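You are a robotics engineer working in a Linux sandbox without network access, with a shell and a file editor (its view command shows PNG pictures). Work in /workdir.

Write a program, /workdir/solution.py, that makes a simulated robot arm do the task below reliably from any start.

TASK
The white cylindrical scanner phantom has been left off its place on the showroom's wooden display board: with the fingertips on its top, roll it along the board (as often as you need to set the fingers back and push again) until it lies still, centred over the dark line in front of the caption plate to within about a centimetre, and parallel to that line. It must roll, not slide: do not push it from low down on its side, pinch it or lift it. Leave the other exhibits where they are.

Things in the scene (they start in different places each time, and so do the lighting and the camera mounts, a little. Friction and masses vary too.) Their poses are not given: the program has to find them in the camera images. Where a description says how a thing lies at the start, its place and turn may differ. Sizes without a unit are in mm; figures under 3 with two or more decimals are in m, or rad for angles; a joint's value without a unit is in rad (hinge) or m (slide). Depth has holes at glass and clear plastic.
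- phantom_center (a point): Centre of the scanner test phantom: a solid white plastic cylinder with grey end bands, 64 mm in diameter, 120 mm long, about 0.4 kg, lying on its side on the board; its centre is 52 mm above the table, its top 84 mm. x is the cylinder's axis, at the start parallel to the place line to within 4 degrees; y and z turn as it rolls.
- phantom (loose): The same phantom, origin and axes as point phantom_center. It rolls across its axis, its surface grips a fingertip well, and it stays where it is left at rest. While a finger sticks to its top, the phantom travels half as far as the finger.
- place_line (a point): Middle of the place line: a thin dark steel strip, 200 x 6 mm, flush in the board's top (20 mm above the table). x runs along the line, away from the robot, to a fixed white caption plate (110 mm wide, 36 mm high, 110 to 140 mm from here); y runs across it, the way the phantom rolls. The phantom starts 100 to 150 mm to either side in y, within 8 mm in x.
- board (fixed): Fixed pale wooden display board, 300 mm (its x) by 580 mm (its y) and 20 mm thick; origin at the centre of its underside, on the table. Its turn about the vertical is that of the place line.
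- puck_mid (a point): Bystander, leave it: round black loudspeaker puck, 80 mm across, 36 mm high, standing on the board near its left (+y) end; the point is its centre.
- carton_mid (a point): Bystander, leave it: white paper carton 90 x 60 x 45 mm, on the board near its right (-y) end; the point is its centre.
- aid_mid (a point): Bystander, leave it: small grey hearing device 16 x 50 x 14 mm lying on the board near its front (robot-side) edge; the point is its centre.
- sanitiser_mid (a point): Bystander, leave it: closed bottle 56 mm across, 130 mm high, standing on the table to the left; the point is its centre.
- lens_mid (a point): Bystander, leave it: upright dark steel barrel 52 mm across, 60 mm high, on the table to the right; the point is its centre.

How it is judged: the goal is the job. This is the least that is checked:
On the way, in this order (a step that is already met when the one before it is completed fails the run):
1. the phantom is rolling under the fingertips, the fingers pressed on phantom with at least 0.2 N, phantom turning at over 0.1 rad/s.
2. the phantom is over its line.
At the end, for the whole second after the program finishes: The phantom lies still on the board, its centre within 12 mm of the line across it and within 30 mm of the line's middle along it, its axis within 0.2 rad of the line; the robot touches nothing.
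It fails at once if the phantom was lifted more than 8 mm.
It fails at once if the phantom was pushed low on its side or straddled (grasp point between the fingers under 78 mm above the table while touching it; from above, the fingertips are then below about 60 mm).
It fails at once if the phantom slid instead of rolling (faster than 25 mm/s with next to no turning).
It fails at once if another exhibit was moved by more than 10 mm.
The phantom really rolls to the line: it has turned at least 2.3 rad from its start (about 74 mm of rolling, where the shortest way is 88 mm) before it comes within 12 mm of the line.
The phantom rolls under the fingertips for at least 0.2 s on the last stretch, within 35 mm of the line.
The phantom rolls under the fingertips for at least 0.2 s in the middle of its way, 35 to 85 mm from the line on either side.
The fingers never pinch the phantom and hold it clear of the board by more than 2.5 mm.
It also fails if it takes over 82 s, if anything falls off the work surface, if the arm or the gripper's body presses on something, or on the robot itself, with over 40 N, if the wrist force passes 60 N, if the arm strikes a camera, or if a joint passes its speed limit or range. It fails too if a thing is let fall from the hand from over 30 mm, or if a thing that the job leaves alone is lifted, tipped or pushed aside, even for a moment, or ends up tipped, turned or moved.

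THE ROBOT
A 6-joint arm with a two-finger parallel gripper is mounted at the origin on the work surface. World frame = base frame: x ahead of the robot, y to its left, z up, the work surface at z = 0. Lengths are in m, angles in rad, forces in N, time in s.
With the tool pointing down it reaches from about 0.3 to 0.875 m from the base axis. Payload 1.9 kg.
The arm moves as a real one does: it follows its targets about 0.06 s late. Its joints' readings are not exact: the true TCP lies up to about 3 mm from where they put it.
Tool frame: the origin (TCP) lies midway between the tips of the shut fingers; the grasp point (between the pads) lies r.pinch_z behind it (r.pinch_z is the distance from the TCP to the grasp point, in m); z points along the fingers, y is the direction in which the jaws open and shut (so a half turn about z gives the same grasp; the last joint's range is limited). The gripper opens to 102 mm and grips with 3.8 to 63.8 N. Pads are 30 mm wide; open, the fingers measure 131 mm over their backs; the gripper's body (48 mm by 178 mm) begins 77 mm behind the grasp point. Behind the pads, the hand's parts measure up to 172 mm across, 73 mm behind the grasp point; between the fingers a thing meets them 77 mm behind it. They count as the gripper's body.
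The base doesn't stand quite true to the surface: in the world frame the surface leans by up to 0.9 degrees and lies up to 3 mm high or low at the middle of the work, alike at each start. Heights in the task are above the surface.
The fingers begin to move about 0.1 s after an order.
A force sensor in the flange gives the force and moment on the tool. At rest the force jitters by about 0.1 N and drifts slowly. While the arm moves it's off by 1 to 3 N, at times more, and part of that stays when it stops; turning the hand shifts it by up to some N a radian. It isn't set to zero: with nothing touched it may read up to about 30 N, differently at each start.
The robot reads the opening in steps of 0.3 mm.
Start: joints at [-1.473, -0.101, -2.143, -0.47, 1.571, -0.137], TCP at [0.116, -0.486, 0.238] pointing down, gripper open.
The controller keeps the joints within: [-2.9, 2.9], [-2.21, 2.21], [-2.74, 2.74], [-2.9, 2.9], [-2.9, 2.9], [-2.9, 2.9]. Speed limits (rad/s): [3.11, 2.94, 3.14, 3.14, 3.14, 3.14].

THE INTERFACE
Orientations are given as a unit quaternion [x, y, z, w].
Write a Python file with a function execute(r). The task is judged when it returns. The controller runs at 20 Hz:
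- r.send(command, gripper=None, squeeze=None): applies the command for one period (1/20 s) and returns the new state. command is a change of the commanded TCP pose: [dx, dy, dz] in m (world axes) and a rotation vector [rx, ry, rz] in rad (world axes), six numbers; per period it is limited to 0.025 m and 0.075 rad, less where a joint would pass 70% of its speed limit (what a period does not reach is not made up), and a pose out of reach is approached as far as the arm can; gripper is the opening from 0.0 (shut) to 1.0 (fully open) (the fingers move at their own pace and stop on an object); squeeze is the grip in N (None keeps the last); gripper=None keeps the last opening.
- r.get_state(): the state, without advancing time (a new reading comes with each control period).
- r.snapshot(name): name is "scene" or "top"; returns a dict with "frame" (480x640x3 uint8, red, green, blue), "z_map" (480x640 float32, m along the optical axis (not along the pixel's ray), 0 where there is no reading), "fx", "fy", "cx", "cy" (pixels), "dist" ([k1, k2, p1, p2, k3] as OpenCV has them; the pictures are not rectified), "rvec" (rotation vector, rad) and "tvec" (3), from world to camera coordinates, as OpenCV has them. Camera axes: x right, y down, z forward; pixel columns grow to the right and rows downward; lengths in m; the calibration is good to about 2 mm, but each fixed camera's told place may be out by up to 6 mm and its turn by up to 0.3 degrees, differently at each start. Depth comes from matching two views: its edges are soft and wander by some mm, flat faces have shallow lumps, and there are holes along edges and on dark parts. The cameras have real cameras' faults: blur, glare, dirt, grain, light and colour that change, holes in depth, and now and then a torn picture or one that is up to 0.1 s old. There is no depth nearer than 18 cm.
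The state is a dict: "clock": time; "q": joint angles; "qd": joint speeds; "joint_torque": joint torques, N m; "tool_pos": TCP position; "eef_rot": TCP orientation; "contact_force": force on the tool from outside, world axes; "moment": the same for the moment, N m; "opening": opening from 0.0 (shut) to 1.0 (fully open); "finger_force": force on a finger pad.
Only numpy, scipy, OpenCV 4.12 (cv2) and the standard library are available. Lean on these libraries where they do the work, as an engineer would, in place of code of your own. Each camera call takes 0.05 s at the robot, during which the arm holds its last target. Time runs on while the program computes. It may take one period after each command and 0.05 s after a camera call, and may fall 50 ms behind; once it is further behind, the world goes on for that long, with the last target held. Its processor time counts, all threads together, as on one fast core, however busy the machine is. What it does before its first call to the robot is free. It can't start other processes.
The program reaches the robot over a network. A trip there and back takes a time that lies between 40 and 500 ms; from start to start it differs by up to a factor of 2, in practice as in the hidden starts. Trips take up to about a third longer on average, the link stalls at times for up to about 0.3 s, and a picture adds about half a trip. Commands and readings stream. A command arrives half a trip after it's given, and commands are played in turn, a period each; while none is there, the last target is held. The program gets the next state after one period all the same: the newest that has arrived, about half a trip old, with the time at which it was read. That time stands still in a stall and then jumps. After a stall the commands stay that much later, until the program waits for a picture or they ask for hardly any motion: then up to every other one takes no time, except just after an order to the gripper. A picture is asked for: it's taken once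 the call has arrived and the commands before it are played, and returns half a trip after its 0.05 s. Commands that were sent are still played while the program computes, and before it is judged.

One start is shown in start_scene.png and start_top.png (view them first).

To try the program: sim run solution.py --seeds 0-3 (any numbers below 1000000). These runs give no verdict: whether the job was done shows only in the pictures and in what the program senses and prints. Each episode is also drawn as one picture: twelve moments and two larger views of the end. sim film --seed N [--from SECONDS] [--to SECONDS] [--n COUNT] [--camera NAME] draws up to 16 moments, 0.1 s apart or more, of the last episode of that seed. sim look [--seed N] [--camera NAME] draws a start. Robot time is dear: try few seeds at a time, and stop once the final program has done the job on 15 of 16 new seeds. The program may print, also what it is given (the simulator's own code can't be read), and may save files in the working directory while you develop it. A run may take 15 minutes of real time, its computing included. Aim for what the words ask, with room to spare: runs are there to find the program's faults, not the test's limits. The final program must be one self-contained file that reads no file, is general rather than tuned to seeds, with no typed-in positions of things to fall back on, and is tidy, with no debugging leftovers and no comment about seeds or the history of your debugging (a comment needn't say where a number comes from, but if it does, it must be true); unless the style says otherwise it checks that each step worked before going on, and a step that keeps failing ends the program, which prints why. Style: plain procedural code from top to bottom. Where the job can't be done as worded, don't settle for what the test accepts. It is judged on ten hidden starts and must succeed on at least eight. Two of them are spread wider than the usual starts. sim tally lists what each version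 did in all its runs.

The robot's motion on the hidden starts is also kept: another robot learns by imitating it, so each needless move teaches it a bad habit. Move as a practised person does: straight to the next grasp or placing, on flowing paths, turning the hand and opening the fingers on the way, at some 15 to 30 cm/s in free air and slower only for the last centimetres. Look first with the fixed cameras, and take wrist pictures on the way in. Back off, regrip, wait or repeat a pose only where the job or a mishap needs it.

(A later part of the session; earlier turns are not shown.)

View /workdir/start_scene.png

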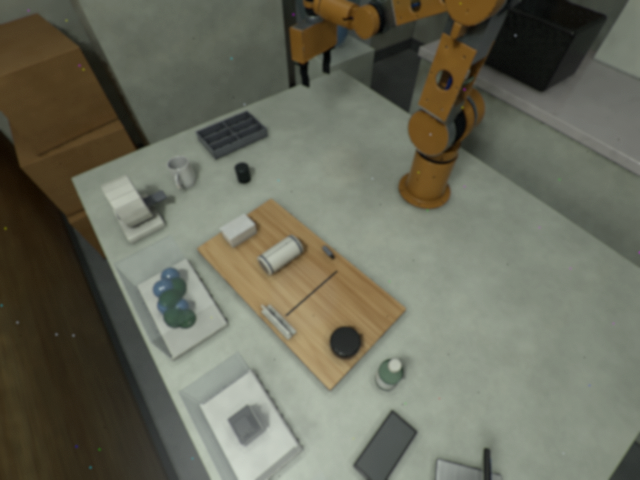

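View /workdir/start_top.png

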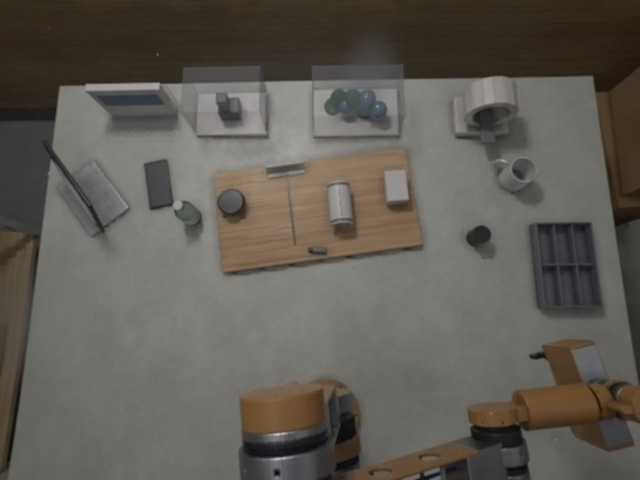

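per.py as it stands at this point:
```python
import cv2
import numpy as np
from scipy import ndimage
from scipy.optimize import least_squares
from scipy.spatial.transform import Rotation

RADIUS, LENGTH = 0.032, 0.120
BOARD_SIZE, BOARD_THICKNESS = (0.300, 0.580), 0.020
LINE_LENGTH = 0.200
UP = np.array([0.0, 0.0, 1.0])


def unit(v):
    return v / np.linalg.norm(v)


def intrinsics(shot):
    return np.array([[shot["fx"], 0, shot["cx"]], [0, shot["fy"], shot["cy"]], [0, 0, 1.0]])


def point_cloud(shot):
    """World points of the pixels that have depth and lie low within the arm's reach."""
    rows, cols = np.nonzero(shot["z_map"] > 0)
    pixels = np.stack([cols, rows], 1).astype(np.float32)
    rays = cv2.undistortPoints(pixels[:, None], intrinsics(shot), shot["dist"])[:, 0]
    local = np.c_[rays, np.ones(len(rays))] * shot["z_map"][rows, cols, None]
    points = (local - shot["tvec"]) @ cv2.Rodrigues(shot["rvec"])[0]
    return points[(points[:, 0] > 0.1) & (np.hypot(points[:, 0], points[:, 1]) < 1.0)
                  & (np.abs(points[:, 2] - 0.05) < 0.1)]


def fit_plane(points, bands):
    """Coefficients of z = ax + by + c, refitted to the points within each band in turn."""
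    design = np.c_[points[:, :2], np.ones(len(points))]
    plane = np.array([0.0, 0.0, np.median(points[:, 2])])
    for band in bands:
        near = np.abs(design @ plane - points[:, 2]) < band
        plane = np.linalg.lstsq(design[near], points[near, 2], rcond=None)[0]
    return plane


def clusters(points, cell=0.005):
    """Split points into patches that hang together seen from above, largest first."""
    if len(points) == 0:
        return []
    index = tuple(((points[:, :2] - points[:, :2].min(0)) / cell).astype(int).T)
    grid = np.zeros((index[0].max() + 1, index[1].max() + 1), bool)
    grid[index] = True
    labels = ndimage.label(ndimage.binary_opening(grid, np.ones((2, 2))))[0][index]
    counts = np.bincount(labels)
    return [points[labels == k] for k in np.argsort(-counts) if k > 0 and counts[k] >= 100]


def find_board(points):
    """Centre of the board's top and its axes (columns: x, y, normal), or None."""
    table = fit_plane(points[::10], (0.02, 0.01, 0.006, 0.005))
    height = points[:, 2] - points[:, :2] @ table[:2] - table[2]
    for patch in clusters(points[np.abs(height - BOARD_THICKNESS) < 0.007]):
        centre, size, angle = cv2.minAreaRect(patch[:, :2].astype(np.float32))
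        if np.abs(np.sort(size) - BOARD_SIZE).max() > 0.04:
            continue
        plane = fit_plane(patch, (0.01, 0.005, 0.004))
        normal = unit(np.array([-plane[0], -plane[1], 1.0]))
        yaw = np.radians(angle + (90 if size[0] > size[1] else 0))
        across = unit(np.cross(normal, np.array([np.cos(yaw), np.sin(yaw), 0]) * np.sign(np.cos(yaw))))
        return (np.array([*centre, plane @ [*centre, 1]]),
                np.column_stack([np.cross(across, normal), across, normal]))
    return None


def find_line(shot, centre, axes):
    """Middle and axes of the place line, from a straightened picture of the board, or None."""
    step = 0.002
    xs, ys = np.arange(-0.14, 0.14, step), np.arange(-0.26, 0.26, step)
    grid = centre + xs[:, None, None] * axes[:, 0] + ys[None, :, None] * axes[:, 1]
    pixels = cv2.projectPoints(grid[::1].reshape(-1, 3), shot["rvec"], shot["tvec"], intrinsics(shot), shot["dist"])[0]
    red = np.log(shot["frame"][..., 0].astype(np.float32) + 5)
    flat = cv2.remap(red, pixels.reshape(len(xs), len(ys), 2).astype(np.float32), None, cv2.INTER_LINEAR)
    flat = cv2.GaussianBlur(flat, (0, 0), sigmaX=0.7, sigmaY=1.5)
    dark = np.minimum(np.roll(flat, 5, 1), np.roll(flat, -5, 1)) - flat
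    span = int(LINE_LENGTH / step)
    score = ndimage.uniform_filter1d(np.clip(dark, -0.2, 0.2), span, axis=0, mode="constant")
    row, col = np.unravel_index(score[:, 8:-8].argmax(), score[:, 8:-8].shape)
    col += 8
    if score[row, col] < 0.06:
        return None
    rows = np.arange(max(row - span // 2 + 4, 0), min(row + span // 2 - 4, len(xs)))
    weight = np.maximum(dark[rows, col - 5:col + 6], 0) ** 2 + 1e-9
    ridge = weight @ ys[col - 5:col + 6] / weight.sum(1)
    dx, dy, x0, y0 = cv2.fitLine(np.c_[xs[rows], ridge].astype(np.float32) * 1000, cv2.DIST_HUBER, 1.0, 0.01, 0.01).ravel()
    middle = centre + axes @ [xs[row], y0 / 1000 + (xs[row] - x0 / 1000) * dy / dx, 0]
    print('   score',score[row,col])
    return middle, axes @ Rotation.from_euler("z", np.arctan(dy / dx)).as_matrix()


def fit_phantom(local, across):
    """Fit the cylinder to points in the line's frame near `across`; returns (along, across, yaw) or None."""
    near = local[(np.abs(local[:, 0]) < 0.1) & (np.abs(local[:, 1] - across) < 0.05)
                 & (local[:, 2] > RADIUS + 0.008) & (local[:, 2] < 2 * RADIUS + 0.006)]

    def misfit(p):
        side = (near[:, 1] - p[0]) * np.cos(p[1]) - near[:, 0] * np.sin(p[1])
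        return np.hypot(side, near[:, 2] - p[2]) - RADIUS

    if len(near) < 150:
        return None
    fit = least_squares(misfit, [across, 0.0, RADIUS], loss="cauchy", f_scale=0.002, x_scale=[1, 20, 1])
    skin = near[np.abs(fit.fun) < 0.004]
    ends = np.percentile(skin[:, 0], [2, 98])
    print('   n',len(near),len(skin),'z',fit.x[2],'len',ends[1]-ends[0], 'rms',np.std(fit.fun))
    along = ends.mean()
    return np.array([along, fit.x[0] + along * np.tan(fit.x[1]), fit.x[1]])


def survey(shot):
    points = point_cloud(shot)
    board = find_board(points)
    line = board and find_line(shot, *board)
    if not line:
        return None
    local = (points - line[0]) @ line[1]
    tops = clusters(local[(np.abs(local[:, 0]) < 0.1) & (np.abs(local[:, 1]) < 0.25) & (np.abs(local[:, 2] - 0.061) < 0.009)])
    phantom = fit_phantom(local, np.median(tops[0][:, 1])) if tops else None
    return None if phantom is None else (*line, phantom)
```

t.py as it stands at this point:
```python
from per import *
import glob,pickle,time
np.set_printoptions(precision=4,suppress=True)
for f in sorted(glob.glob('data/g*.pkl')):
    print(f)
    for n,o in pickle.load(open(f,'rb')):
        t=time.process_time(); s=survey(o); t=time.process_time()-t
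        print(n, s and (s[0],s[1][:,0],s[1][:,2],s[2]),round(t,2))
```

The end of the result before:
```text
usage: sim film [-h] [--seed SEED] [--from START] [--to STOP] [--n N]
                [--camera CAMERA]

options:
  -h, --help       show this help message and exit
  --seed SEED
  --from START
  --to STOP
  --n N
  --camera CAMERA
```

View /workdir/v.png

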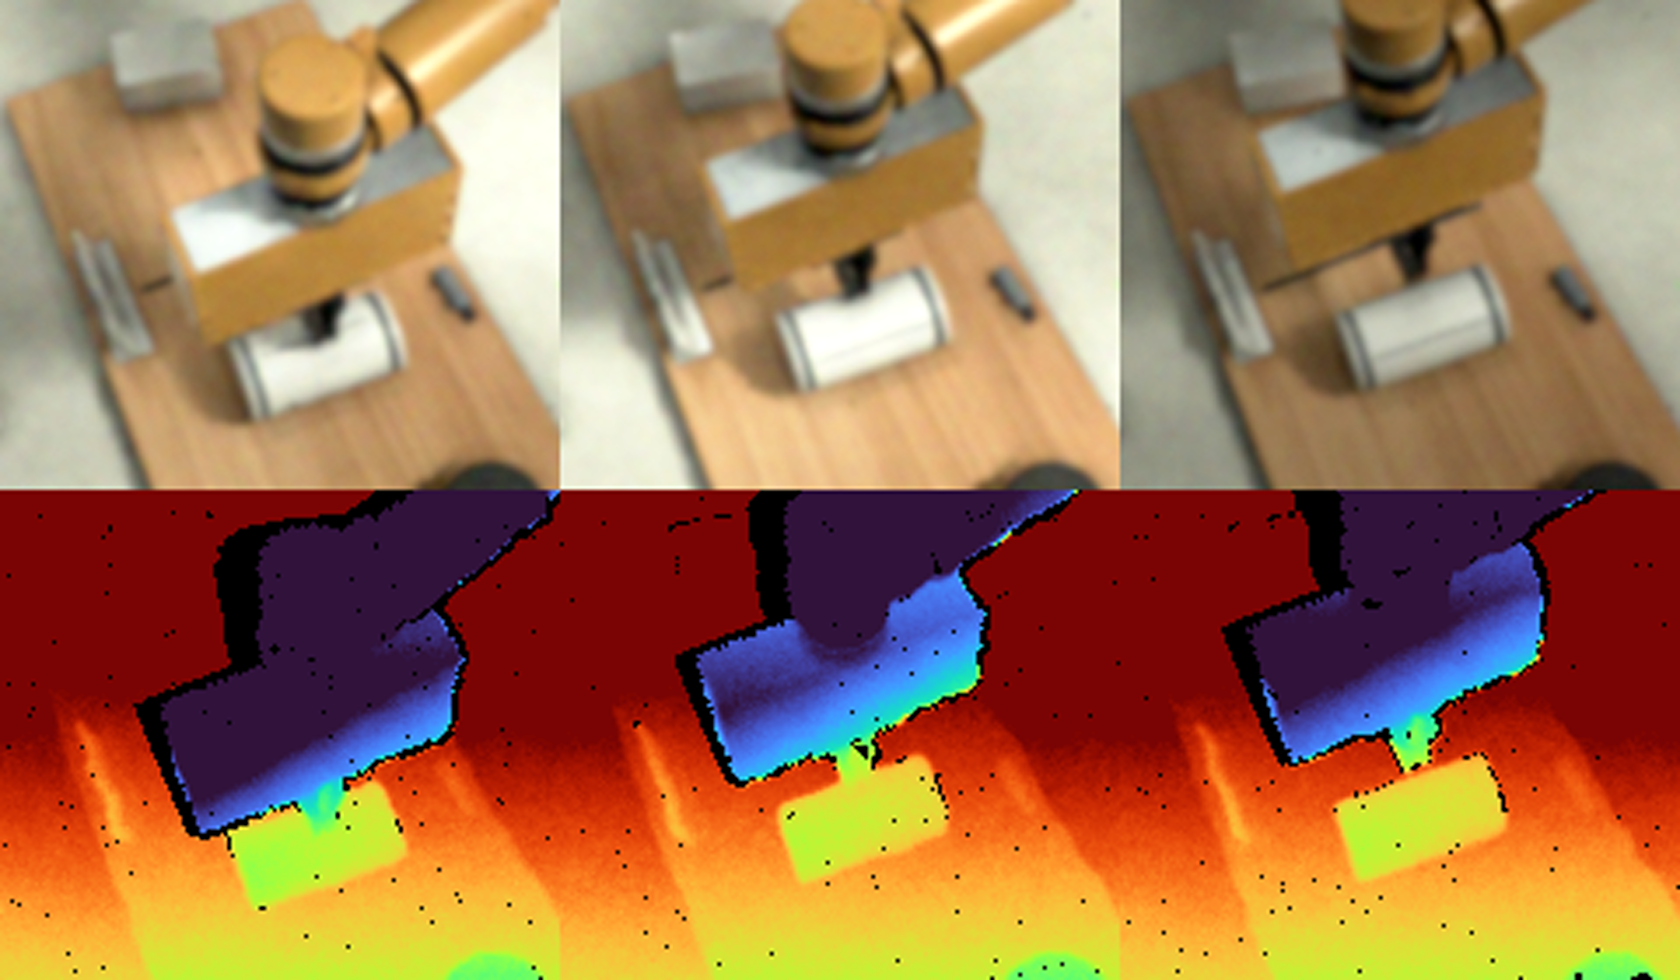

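```bash
cd /workdir; cat > solution.py <<'E'
"""Roll the scanner phantom onto its place line with the tips of the shut fingers.

The fixed cameras give the line and the phantom. The hand then rolls the phantom in a few
strokes, each over its crest, keeping track of it by touch, and rises for a checking look.
"""
import cv2
import numpy as np
from scipy import ndimage
from scipy.optimize import least_squares
from scipy.spatial.transform import Rotation

# The scene (m).
RADIUS = 0.032
BOARD_SIZE = (0.300, 0.580)
BOARD_THICKNESS = 0.020
LINE_LENGTH = 0.200

# The hand.
PERIOD = 0.05
HALF_TIP = 0.015           # half the flat of the fingertips, in the rolling direction
STIFFNESS = 16000.0 / 4    # N on one pad per m that the target lies below the surface
TOUCH_FORCE = 0.6          # N on one pad
ROLL_FORCE = 4.5           # N on one pad
FORCE_LIMIT = 18.0         # N on one pad

# The strokes, as travel of the phantom (m).
FIRST_STROKE = 0.034       # short, as only the cameras have placed the phantom so far
FULL_STROKE = 0.060
STROKE_END = 0.036         # how far past the middle of the tips the phantom may be rolled

# The goal.
ACROSS_TOLERANCE = 0.006
ALONG_TOLERANCE = 0.030
YAW_TOLERANCE = 0.2
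TRIES = 4

UP = np.array([0.0, 0.0, 1.0])
LOG = []

cv2.setNumThreads(1)


# ---------------------------------------------------------------- seeing

def unit(v):
    return v / np.linalg.norm(v)


def intrinsics(shot):
    return np.array([[shot["fx"], 0, shot["cx"]], [0, shot["fy"], shot["cy"]], [0, 0, 1.0]])


def in_frame(points, origin, axes):
    """Coordinates of many points in a frame whose axes are the columns of `axes`."""
    return cv2.transform(points[None], np.c_[axes.T, -axes.T @ origin])[0]


def point_cloud(shot):
    """World points of the pixels that have depth and lie low within the arm's reach."""
    rows, cols = np.nonzero(shot["z_map"] > 0)
    pixels = np.stack([cols, rows], 1).astype(np.float32)
    rays = cv2.undistortPoints(pixels[:, None], intrinsics(shot), shot["dist"])
    local = cv2.convertPointsToHomogeneous(rays)[:, 0] * shot["z_map"][rows, cols, None]
    points = in_frame(local, shot["tvec"], cv2.Rodrigues(shot["rvec"])[0])
    x, y, z = points.T
    return points[(x > 0.1) & (x * x + y * y < 1.0) & (z > -0.05) & (z < 0.15)]


def fit_plane(points, bands):
    """Coefficients of z = ax + by + c, refitted to the points within each band in turn."""
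    points = points[::len(points) // 2500 + 1]
    design = np.c_[points[:, :2], np.ones(len(points))]
    plane = np.array([0.0, 0.0, np.median(points[:, 2])])
    for band in bands:
        near = np.abs(design @ plane - points[:, 2]) < band
        plane = np.linalg.lstsq(design[near], points[near, 2], rcond=None)[0]
    return plane


def patches(points, cell=0.005):
    """Split points into patches that hang together seen from above, largest first."""
    if len(points) == 0:
        return []
    index = tuple(((points[:, :2] - points[:, :2].min(0)) / cell).astype(int).T)
    grid = np.zeros((index[0].max() + 1, index[1].max() + 1), bool)
    grid[index] = True
    labels = ndimage.label(ndimage.binary_opening(grid, np.ones((2, 2))))[0][index]
    counts = np.bincount(labels)
    return [points[labels == k] for k in np.argsort(-counts) if k > 0 and counts[k] >= 100]


def find_board(points):
    """Centre of the board's top and its axes (columns: x, y, normal), or None."""
    a, b, c = fit_plane(points, (0.02, 0.01, 0.006, 0.005))
    height = points[:, 2] - a * points[:, 0] - b * points[:, 1] - c
    for patch in patches(points[np.abs(height - BOARD_THICKNESS) < 0.007]):
        centre, size, angle = cv2.minAreaRect(np.ascontiguousarray(patch[:, :2]))
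        if np.abs(np.sort(size) - BOARD_SIZE).max() > 0.04:
            continue
        plane = fit_plane(patch, (0.01, 0.005, 0.004))
        normal = unit(np.array([-plane[0], -plane[1], 1.0]))
        yaw = np.radians(angle + (90 if size[0] > size[1] else 0))
        ahead = np.array([np.cos(yaw), np.sin(yaw), 0]) * np.sign(np.cos(yaw))
        across = unit(np.cross(normal, ahead))
        return (np.array([*centre, plane @ [*centre, 1]]),
                np.column_stack([np.cross(across, normal), across, normal]))
    return None


def find_line(shot, centre, axes):
    """Middle and axes of the place line, from a straightened picture of the board, or None."""
    step, flank = 0.002, 5
    xs, ys = np.arange(-0.14, 0.14, step), np.arange(-0.26, 0.26, step)
    corner = centre + axes @ [xs[0], ys[0], 0]
    to_camera = cv2.Rodrigues(shot["rvec"])[0] @ np.c_[step * axes[:, 1], step * axes[:, 0], corner]
    to_camera[:, 2] += shot["tvec"]
    maps = cv2.initUndistortRectifyMap(intrinsics(shot), shot["dist"], np.linalg.inv(to_camera),
                                       np.eye(3), (len(ys), len(xs)), cv2.CV_32FC1)
    flat = np.log(cv2.remap(shot["frame"][..., 0].astype(np.float32), *maps, cv2.INTER_LINEAR) + 5)
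    flat = cv2.GaussianBlur(flat, (0, 0), sigmaX=0.7, sigmaY=1.5)

    # The line is a strip that is darker than both its flanks over its whole length.
    dark = np.minimum(np.roll(flat, flank, 1), np.roll(flat, -flank, 1)) - flat
    dark[:, :flank] = dark[:, -flank:] = 0
    span = round(LINE_LENGTH / step)
    score = ndimage.uniform_filter1d(np.clip(dark, -0.2, 0.2), span, axis=0, mode="constant")
    row, col = np.unravel_index(score.argmax(), score.shape)
    if score[row, col] < 0.08:
        return None
    rows = slice(max(row - span // 2 + 4, 0), row + span // 2 - 4)
    cols = slice(col - flank, col + flank + 1)
    weight = np.maximum(dark[rows, cols], 0) ** 2 + 1e-9
    ridge = np.c_[xs[rows], (weight * ys[cols]).sum(1) / weight.sum(1)] / step
    dx, dy, x0, y0 = cv2.fitLine(ridge.astype(np.float32), cv2.DIST_HUBER, 0.5, 0.01, 0.01).ravel()
    middle = centre + axes @ [x0 * step, y0 * step, 0]
    return middle, axes @ Rotation.from_euler("z", np.arctan(dy / dx)).as_matrix()


def find_phantom(points, line):
    """The phantom's place in the line's frame as (along, across, yaw), or None."""
    local = in_frame(points, *line)
    local = local[(np.abs(local[:, 0]) < 0.1) & (np.abs(local[:, 1]) < 0.27)
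                  & (local[:, 2] > RADIUS + 0.008) & (local[:, 2] < 2 * RADIUS + 0.006)]
    for crest in patches(local[local[:, 2] > 2 * RADIUS - 0.012]):
        guess = np.median(crest[:, 1])
        x, y, z = local[np.abs(local[:, 1] - guess) < RADIUS + 0.015].astype(float).T

        def misfit(p):
            return np.hypot((y - p[0]) * np.cos(p[1]) - x * np.sin(p[1]), z - p[2]) - RADIUS

        fit = least_squares(misfit, [guess, 0.0, RADIUS], loss="cauchy", f_scale=0.002, x_scale=[1, 20, 1])
        across, yaw, height = fit.x
        skin = x[np.abs(fit.fun) < 0.004]
        if len(skin) < 200 or abs(height - RADIUS) > 0.005:
            continue
        near, far = np.percentile(skin, [2, 98])
        if 0.09 < far - near < 0.135:
            along = (near + far) / 2
            return np.array([along, across + along * np.tan(yaw), yaw])
    return None


def read_picture(shot):
    """The line's frame and the phantom's place in it, from one picture, or None."""
    points = point_cloud(shot)
    board = find_board(points) if len(points) > 1000 else None
    line = find_line(shot, *board) if board else None
    place = find_phantom(points, line) if line else None
    return None if place is None else (line, place)


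def survey(r):
    """Look until a second picture bears out a scene picture.

    Returns the line as the scene camera sees it, the best guess of the line in the world,
    and the phantom's place relative to it; or None.
    """
    seen = []
    for camera in ("scene", "top") * TRIES:
        view = read_picture(r.snapshot(camera))
        if view is None:
            continue
        for other_camera, other in seen:
            if "scene" in (camera, other_camera) and abs(view[1][1] - other[1][1]) < 0.005:
                (line, place), (line_2, place_2) = (view, other) if camera == "scene" else (other, view)
                turn = Rotation.from_matrix([line[1], line_2[1]]).mean()
                mean_place = np.average([place, place_2], axis=0, weights=[2, 1])
                return line, ((line[0] + line_2[0]) / 2, turn.as_matrix()), mean_place
        seen.append((camera, view))
    return None


def look_again(r, line):
    """The phantom's place once two scene pictures in a row agree on it, or None."""
    last = None
    for _ in range(2 * TRIES):
        place = find_phantom(point_cloud(r.snapshot("scene")), line)
        if place is not None and last is not None and abs(place[1] - last[1]) < 0.002:
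            return (place + last) / 2
        last = place
    return None


# ---------------------------------------------------------------- moving
# `hand` holds the commanded pose ("pos", "turn"), and the working frame ("origin", "axes"):
# on the phantom's crest before it is rolled, y the way it is to roll, z up from the board.

def to_local(hand, point):
    return (point - hand["origin"]) @ hand["axes"]


def command(r, hand, local, turn=None):
    """Send one period's target, given in the working frame, with the fingers shut."""
    pos = hand["origin"] + hand["axes"] @ local
    turn = hand["turn"] if turn is None else turn
    state = r.send(np.r_[pos - hand["pos"], (turn * hand["turn"].inv()).as_rotvec()], gripper=0.0)
    hand["pos"], hand["turn"] = pos, turn
    LOG.append((hand.get("tag"), state["clock"], *local, *to_local(hand, state["tool_pos"]), state["finger_force"], *state["contact_force"] @ hand["axes"]))
    return state


def pace(length, speed, ramp):
    """Distances covered after each period: easing up to `speed` and back down over `ramp` seconds."""
    count = int(np.ceil(max(length / speed + ramp, 2 * ramp) / PERIOD))
    time = (np.arange(count) + 0.5) * PERIOD
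    rate = np.sin(np.pi / 2 * np.minimum(np.minimum(time, time[::-1]) / ramp, 1)) ** 2
    return length * np.cumsum(rate) / rate.sum()


def glide(r, hand, controls, speed, ramp, turn=None):
    """Follow the Bezier curve from the present target through `controls`, turning on the way."""
    t = np.linspace(0, 1, 100)[:, None]
    curve = np.array([to_local(hand, hand["pos"]), *controls])[:, None]
    while len(curve) > 1:
        curve = curve[:-1] * (1 - t) + curve[1:] * t
    arc = np.r_[0, np.cumsum(np.linalg.norm(np.diff(curve[0], axis=0), axis=1))]
    first = hand["turn"]
    twist = np.zeros(3) if turn is None else (turn * first.inv()).as_rotvec()
    for s in pace(arc[-1], speed, ramp):
        point = np.array([np.interp(s, arc, values) for values in curve[0].T])
        command(r, hand, point, Rotation.from_rotvec(twist * s / arc[-1]) * first)


def touch_down(r, hand, floor):
    """Lower the tips until they press on something; returns where they are, or None at `floor`.

    The target never leads the reported height by much, which bounds the force on a slow link.
    """
    target, state = to_local(hand, hand["pos"]), r.get_state()
    for _ in range(120):
        tips = to_local(hand, state["tool_pos"])
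        if state["finger_force"] > TOUCH_FORCE:
            return tips
        if tips[2] < floor:
            break
        target[2] = min(target[2], max(target[2] - 0.0008, tips[2] - 0.0026))
        state = command(r, hand, target)
    return None


# ---------------------------------------------------------------- rolling
# A stroke's `phase` is the phantom's travel since it was under the middle of the tips. It rolls
# first about their leading edge, then along their flat, then about their trailing edge.

def tip_offset(phase):
    """How far the tips are ahead of the phantom's crest, and how far below it."""
    flat = np.clip(phase, -HALF_TIP, HALF_TIP)
    angle = (phase - flat) / RADIUS
    return flat + RADIUS * np.sin(angle), RADIUS * (1 - np.cos(angle))


def phase_at(tip_travel):
    """The phase reached when the tips have moved `tip_travel` since phase zero."""
    phases = np.linspace(-0.06, 0.06, 121)
    return np.interp(tip_travel, phases + tip_offset(phases)[0], phases)


def stroke(r, hand, phase, travel, touch):
    """Roll the phantom by `travel` from the touch at `phase`; returns the tips' (y, z) while pressed, or None."""
    start = to_local(hand, hand["pos"])
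    ahead, below = tip_offset(phase)
    depth, clock, felt = ROLL_FORCE / STIFFNESS, None, []
    steps = pace(travel, 0.045, 0.35)
    for rolled in np.r_[steps, [travel] * 2]:
        ahead_now, below_now = tip_offset(phase + rolled)
        state = command(r, hand, [start[0], start[1] + rolled + ahead_now - ahead, touch[2] + below - below_now - depth])
        if state["finger_force"] > FORCE_LIMIT:
            return None
        if state["clock"] != clock:
            clock = state["clock"]
            depth = min(depth + 0.12 * (ROLL_FORCE - state["finger_force"]) / STIFFNESS, 0.004)
            if state["finger_force"] > TOUCH_FORCE:
                felt.append(to_local(hand, state["tool_pos"])[1:])
    felt = np.array(felt)
    return felt if len(felt) > 5 and np.ptp(felt[:, 0]) > 1.5 * travel - 0.005 else None


def feel_crest(felt, middle):
    """Fit a stroke's shape to the felt path: the tips' y at phase zero (guess: `middle`) and the crest's height."""
    def misfit(p):
        heights = p[1] - tip_offset(phase_at(felt[:, 0] - p[0]))[1]
        return np.r_[(heights - felt[:, 1]) / 0.0003, (p[0] - middle) / 0.004]

    return least_squares(misfit, [middle, felt[:, 1].max()], loss="soft_l1", x_scale=[0.01, 0.001]).x


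def roll(r, hand, distance):
    """Roll the phantom `distance` along the working frame's y. Returns what went wrong, or None."""
    crest_y, crest_z, first = 0.0, 0.0, True
    while distance > 0.002:
        travel = min(distance, FIRST_STROKE) if first else distance / np.ceil(distance / FULL_STROKE)
        phase = -travel / 2
        ahead, below = tip_offset(phase)
        spot = np.array([0.0, crest_y + ahead, crest_z - below])
        here = to_local(hand, hand["pos"])
        hand["tag"] = "glide"
        if first:
            # The jaws lie along the phantom, so that the width of the tips runs the way it rolls.
            jaw = hand["axes"][:, 0] * np.sign(hand["axes"][:, 0] @ hand["turn"].apply([0, 1, 0]))
            down = -hand["axes"][:, 2]
            turn = Rotation.from_matrix(np.column_stack([np.cross(jaw, down), jaw, down]))
            glide(r, hand, [spot + UP * here[2], spot + UP * 0.010], 0.28, 0.5, turn)
        else:
            glide(r, hand, [here + UP * 0.020, spot + UP * 0.020, spot + UP * 0.002], 0.15, 0.25)

        hand["tag"] = "touch"
        touch = touch_down(r, hand, spot[2] - (0.012 if first else 0.005))
        if touch is None:
            return "the fingertips did not meet the phantom's top"
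        hand["tag"] = "roll"
        felt = stroke(r, hand, phase, travel, touch)
        if felt is None:
            return "the fingertips did not keep an even pressure on the phantom"

        guess = touch[1] - phase - ahead
        middle, crest_z = feel_crest(felt, guess)
        begun, ended = phase_at(touch[1] - middle), phase_at(felt[:, 0].max() - middle)
        print("stroke", np.round(1000 * np.array([travel, touch[2] - spot[2], middle - guess, crest_z, begun, ended, ended - begun]), 2))
        crest_y, distance, first = middle + ended, distance - (ended - begun), False
    return None


def execute(r):
    state = r.get_state()
    hand = {"pos": np.array(state["tool_pos"]), "turn": Rotation.from_quat(state["eef_rot"])}
    found = survey(r)
    if found is None:
        print("Stopped: could not find the board, its line and the phantom in the pictures.")
        return
    seen_line, (middle, axes), place = found
    print("start", place.round(4), middle.round(3), r.get_state()["clock"])

    for _ in range(TRIES):
        along, across, yaw = place
        hand["origin"] = middle + axes @ [along, across, 2 * RADIUS]
        hand["axes"] = axes @ Rotation.from_euler("z", yaw + (np.pi if across > 0 else 0)).as_matrix()
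        mishap = roll(r, hand, abs(across) / np.cos(yaw))
        if mishap:
            print("Mishap:", mishap)
        hand["tag"] = "up"
        glide(r, hand, [to_local(hand, hand["pos"]) + UP * 0.10], 0.25, 0.35)

        place = look_again(r, seen_line)
        if place is None:
            print("Stopped: could not see the phantom lying still after rolling it.")
            return
        along, across, yaw = place
        report = f"{across * 1000:.1f} mm across the line, {along * 1000:.1f} mm along it, turned {np.degrees(yaw):.1f} deg"
        import pickle; pickle.dump(LOG, open("data/log_%d.pkl" % abs(middle[0] * 1e5), "wb")); print("log", int(middle[0] * 1e5))
        if abs(along) > ALONG_TOLERANCE or abs(yaw) > YAW_TOLERANCE:
            print("Stopped: rolling cannot put this right; the phantom lies", report)
            return
        if abs(across) < ACROSS_TOLERANCE:
            print("Done: the phantom lies", report)
            return
    print(f"Stopped: after {TRIES} tries the phantom still lies", report)
E
cat > t.py <<'E'
from solution import *
import glob,pickle,time
np.set_printoptions(precision=4,suppress=True)
for f in sorted(glob.glob('data/g*.pkl')):
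    for n,o in pickle.load(open(f,'rb')):
        t=time.process_time(); s=read_picture(o); t=time.process_time()-t
        print(n, s and (s[0][0],s[0][1][:,0],s[0][1][:,2],s[1]),round(t,2))
E
python3 t.py
```

```text
top (array([ 0.4645, -0.0113,  0.0164]), array([ 0.9838,  0.1788, -0.0116]), array([ 0.013 , -0.0067,  0.9999]), array([-0.0059,  0.1342, -0.0035])) 0.63
scene (array([ 0.4643, -0.0208,  0.0162]), array([ 0.9839,  0.1786, -0.01  ]), array([ 0.0106, -0.0027,  0.9999]), array([0.0031, 0.1352, 0.0063])) 0.1
top (array([ 0.4617, -0.0118,  0.0165]), array([ 0.9838,  0.1789, -0.0112]), array([ 0.0126, -0.0065,  0.9999]), array([-0.0026,  0.1354,  0.0468])) 0.12
scene (array([ 0.4661, -0.0205,  0.016 ]), array([ 0.9839,  0.1783, -0.0087]), array([ 0.0095, -0.0036,  0.9999]), array([0.0015, 0.1352, 0.0161])) 0.1
top (array([0.5815, 0.0162, 0.0233]), array([ 0.9808, -0.1949, -0.009 ]), array([ 0.0089, -0.0014,  1.    ]), array([-0.0243,  0.1246, -0.034 ])) 1.3
scene (array([0.5472, 0.0189, 0.0237]), array([ 0.981 , -0.1935, -0.015 ]), array([ 0.0145, -0.0038,  0.9999]), array([ 0.0052,  0.125 , -0.0397])) 0.31
top (array([0.5752, 0.0174, 0.0231]), array([ 0.9807, -0.1951, -0.0109]), array([ 0.0105, -0.0029,  0.9999]), array([-0.0194,  0.1252, -0.0566])) 0.18
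scene (array([0.5516, 0.0181, 0.0236]), array([ 0.9807, -0.1948, -0.0148]), array([ 0.0142, -0.0048,  0.9999]), array([-0.0001,  0.1249, -0.0513])) 0.11
top (array([ 0.5062, -0.0437,  0.0249]), array([ 0.9994,  0.0312, -0.0117]), array([0.0116, 0.0034, 0.9999]), array([-0.0178,  0.1328, -0.0013])) 0.12
scene (array([ 0.4937, -0.0401,  0.02  ]), array([ 0.9994,  0.0345, -0.0083]), array([0.0082, 0.0012, 1.    ]), array([-0.0013,  0.1339, -0.0127])) 0.11
top (array([ 0.4925, -0.0442,  0.0248]), array([ 0.9994,  0.0316, -0.011 ]), array([0.011 , 0.0028, 0.9999]), array([-0.004 ,  0.1335, -0.0173])) 0.13
scene (array([ 0.4915, -0.0401,  0.0202]), array([ 0.9994,  0.0342, -0.0087]), array([0.0086, 0.0019, 1.    ]), array([ 0.0001,  0.1339, -0.0124])) 0.12
top (array([ 0.524 , -0.051 ,  0.0257]), array([ 0.9869, -0.1611, -0.0072]), array([ 0.0072, -0.0005,  1.    ]), array([ 0.021 ,  0.1266, -0.0865])) 0.98
scene (array([ 0.5366, -0.0498,  0.017 ]), array([ 0.9866, -0.1631, -0.0103]), array([ 0.0096, -0.0051,  0.9999]), array([ 0.0022,  0.1279, -0.0342])) 0.09
top (array([ 0.5232, -0.0509,  0.0258]), array([ 0.987 , -0.1605, -0.0066]), array([ 0.0067, -0.0001,  1.    ]), array([ 0.0226,  0.1277, -0.075 ])) 0.09
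scene (array([ 0.5476, -0.0516,  0.0167]), array([ 0.9867, -0.1621, -0.0099]), array([ 0.009 , -0.0064,  0.9999]), array([-0.0075,  0.1281, -0.0489])) 0.09
```

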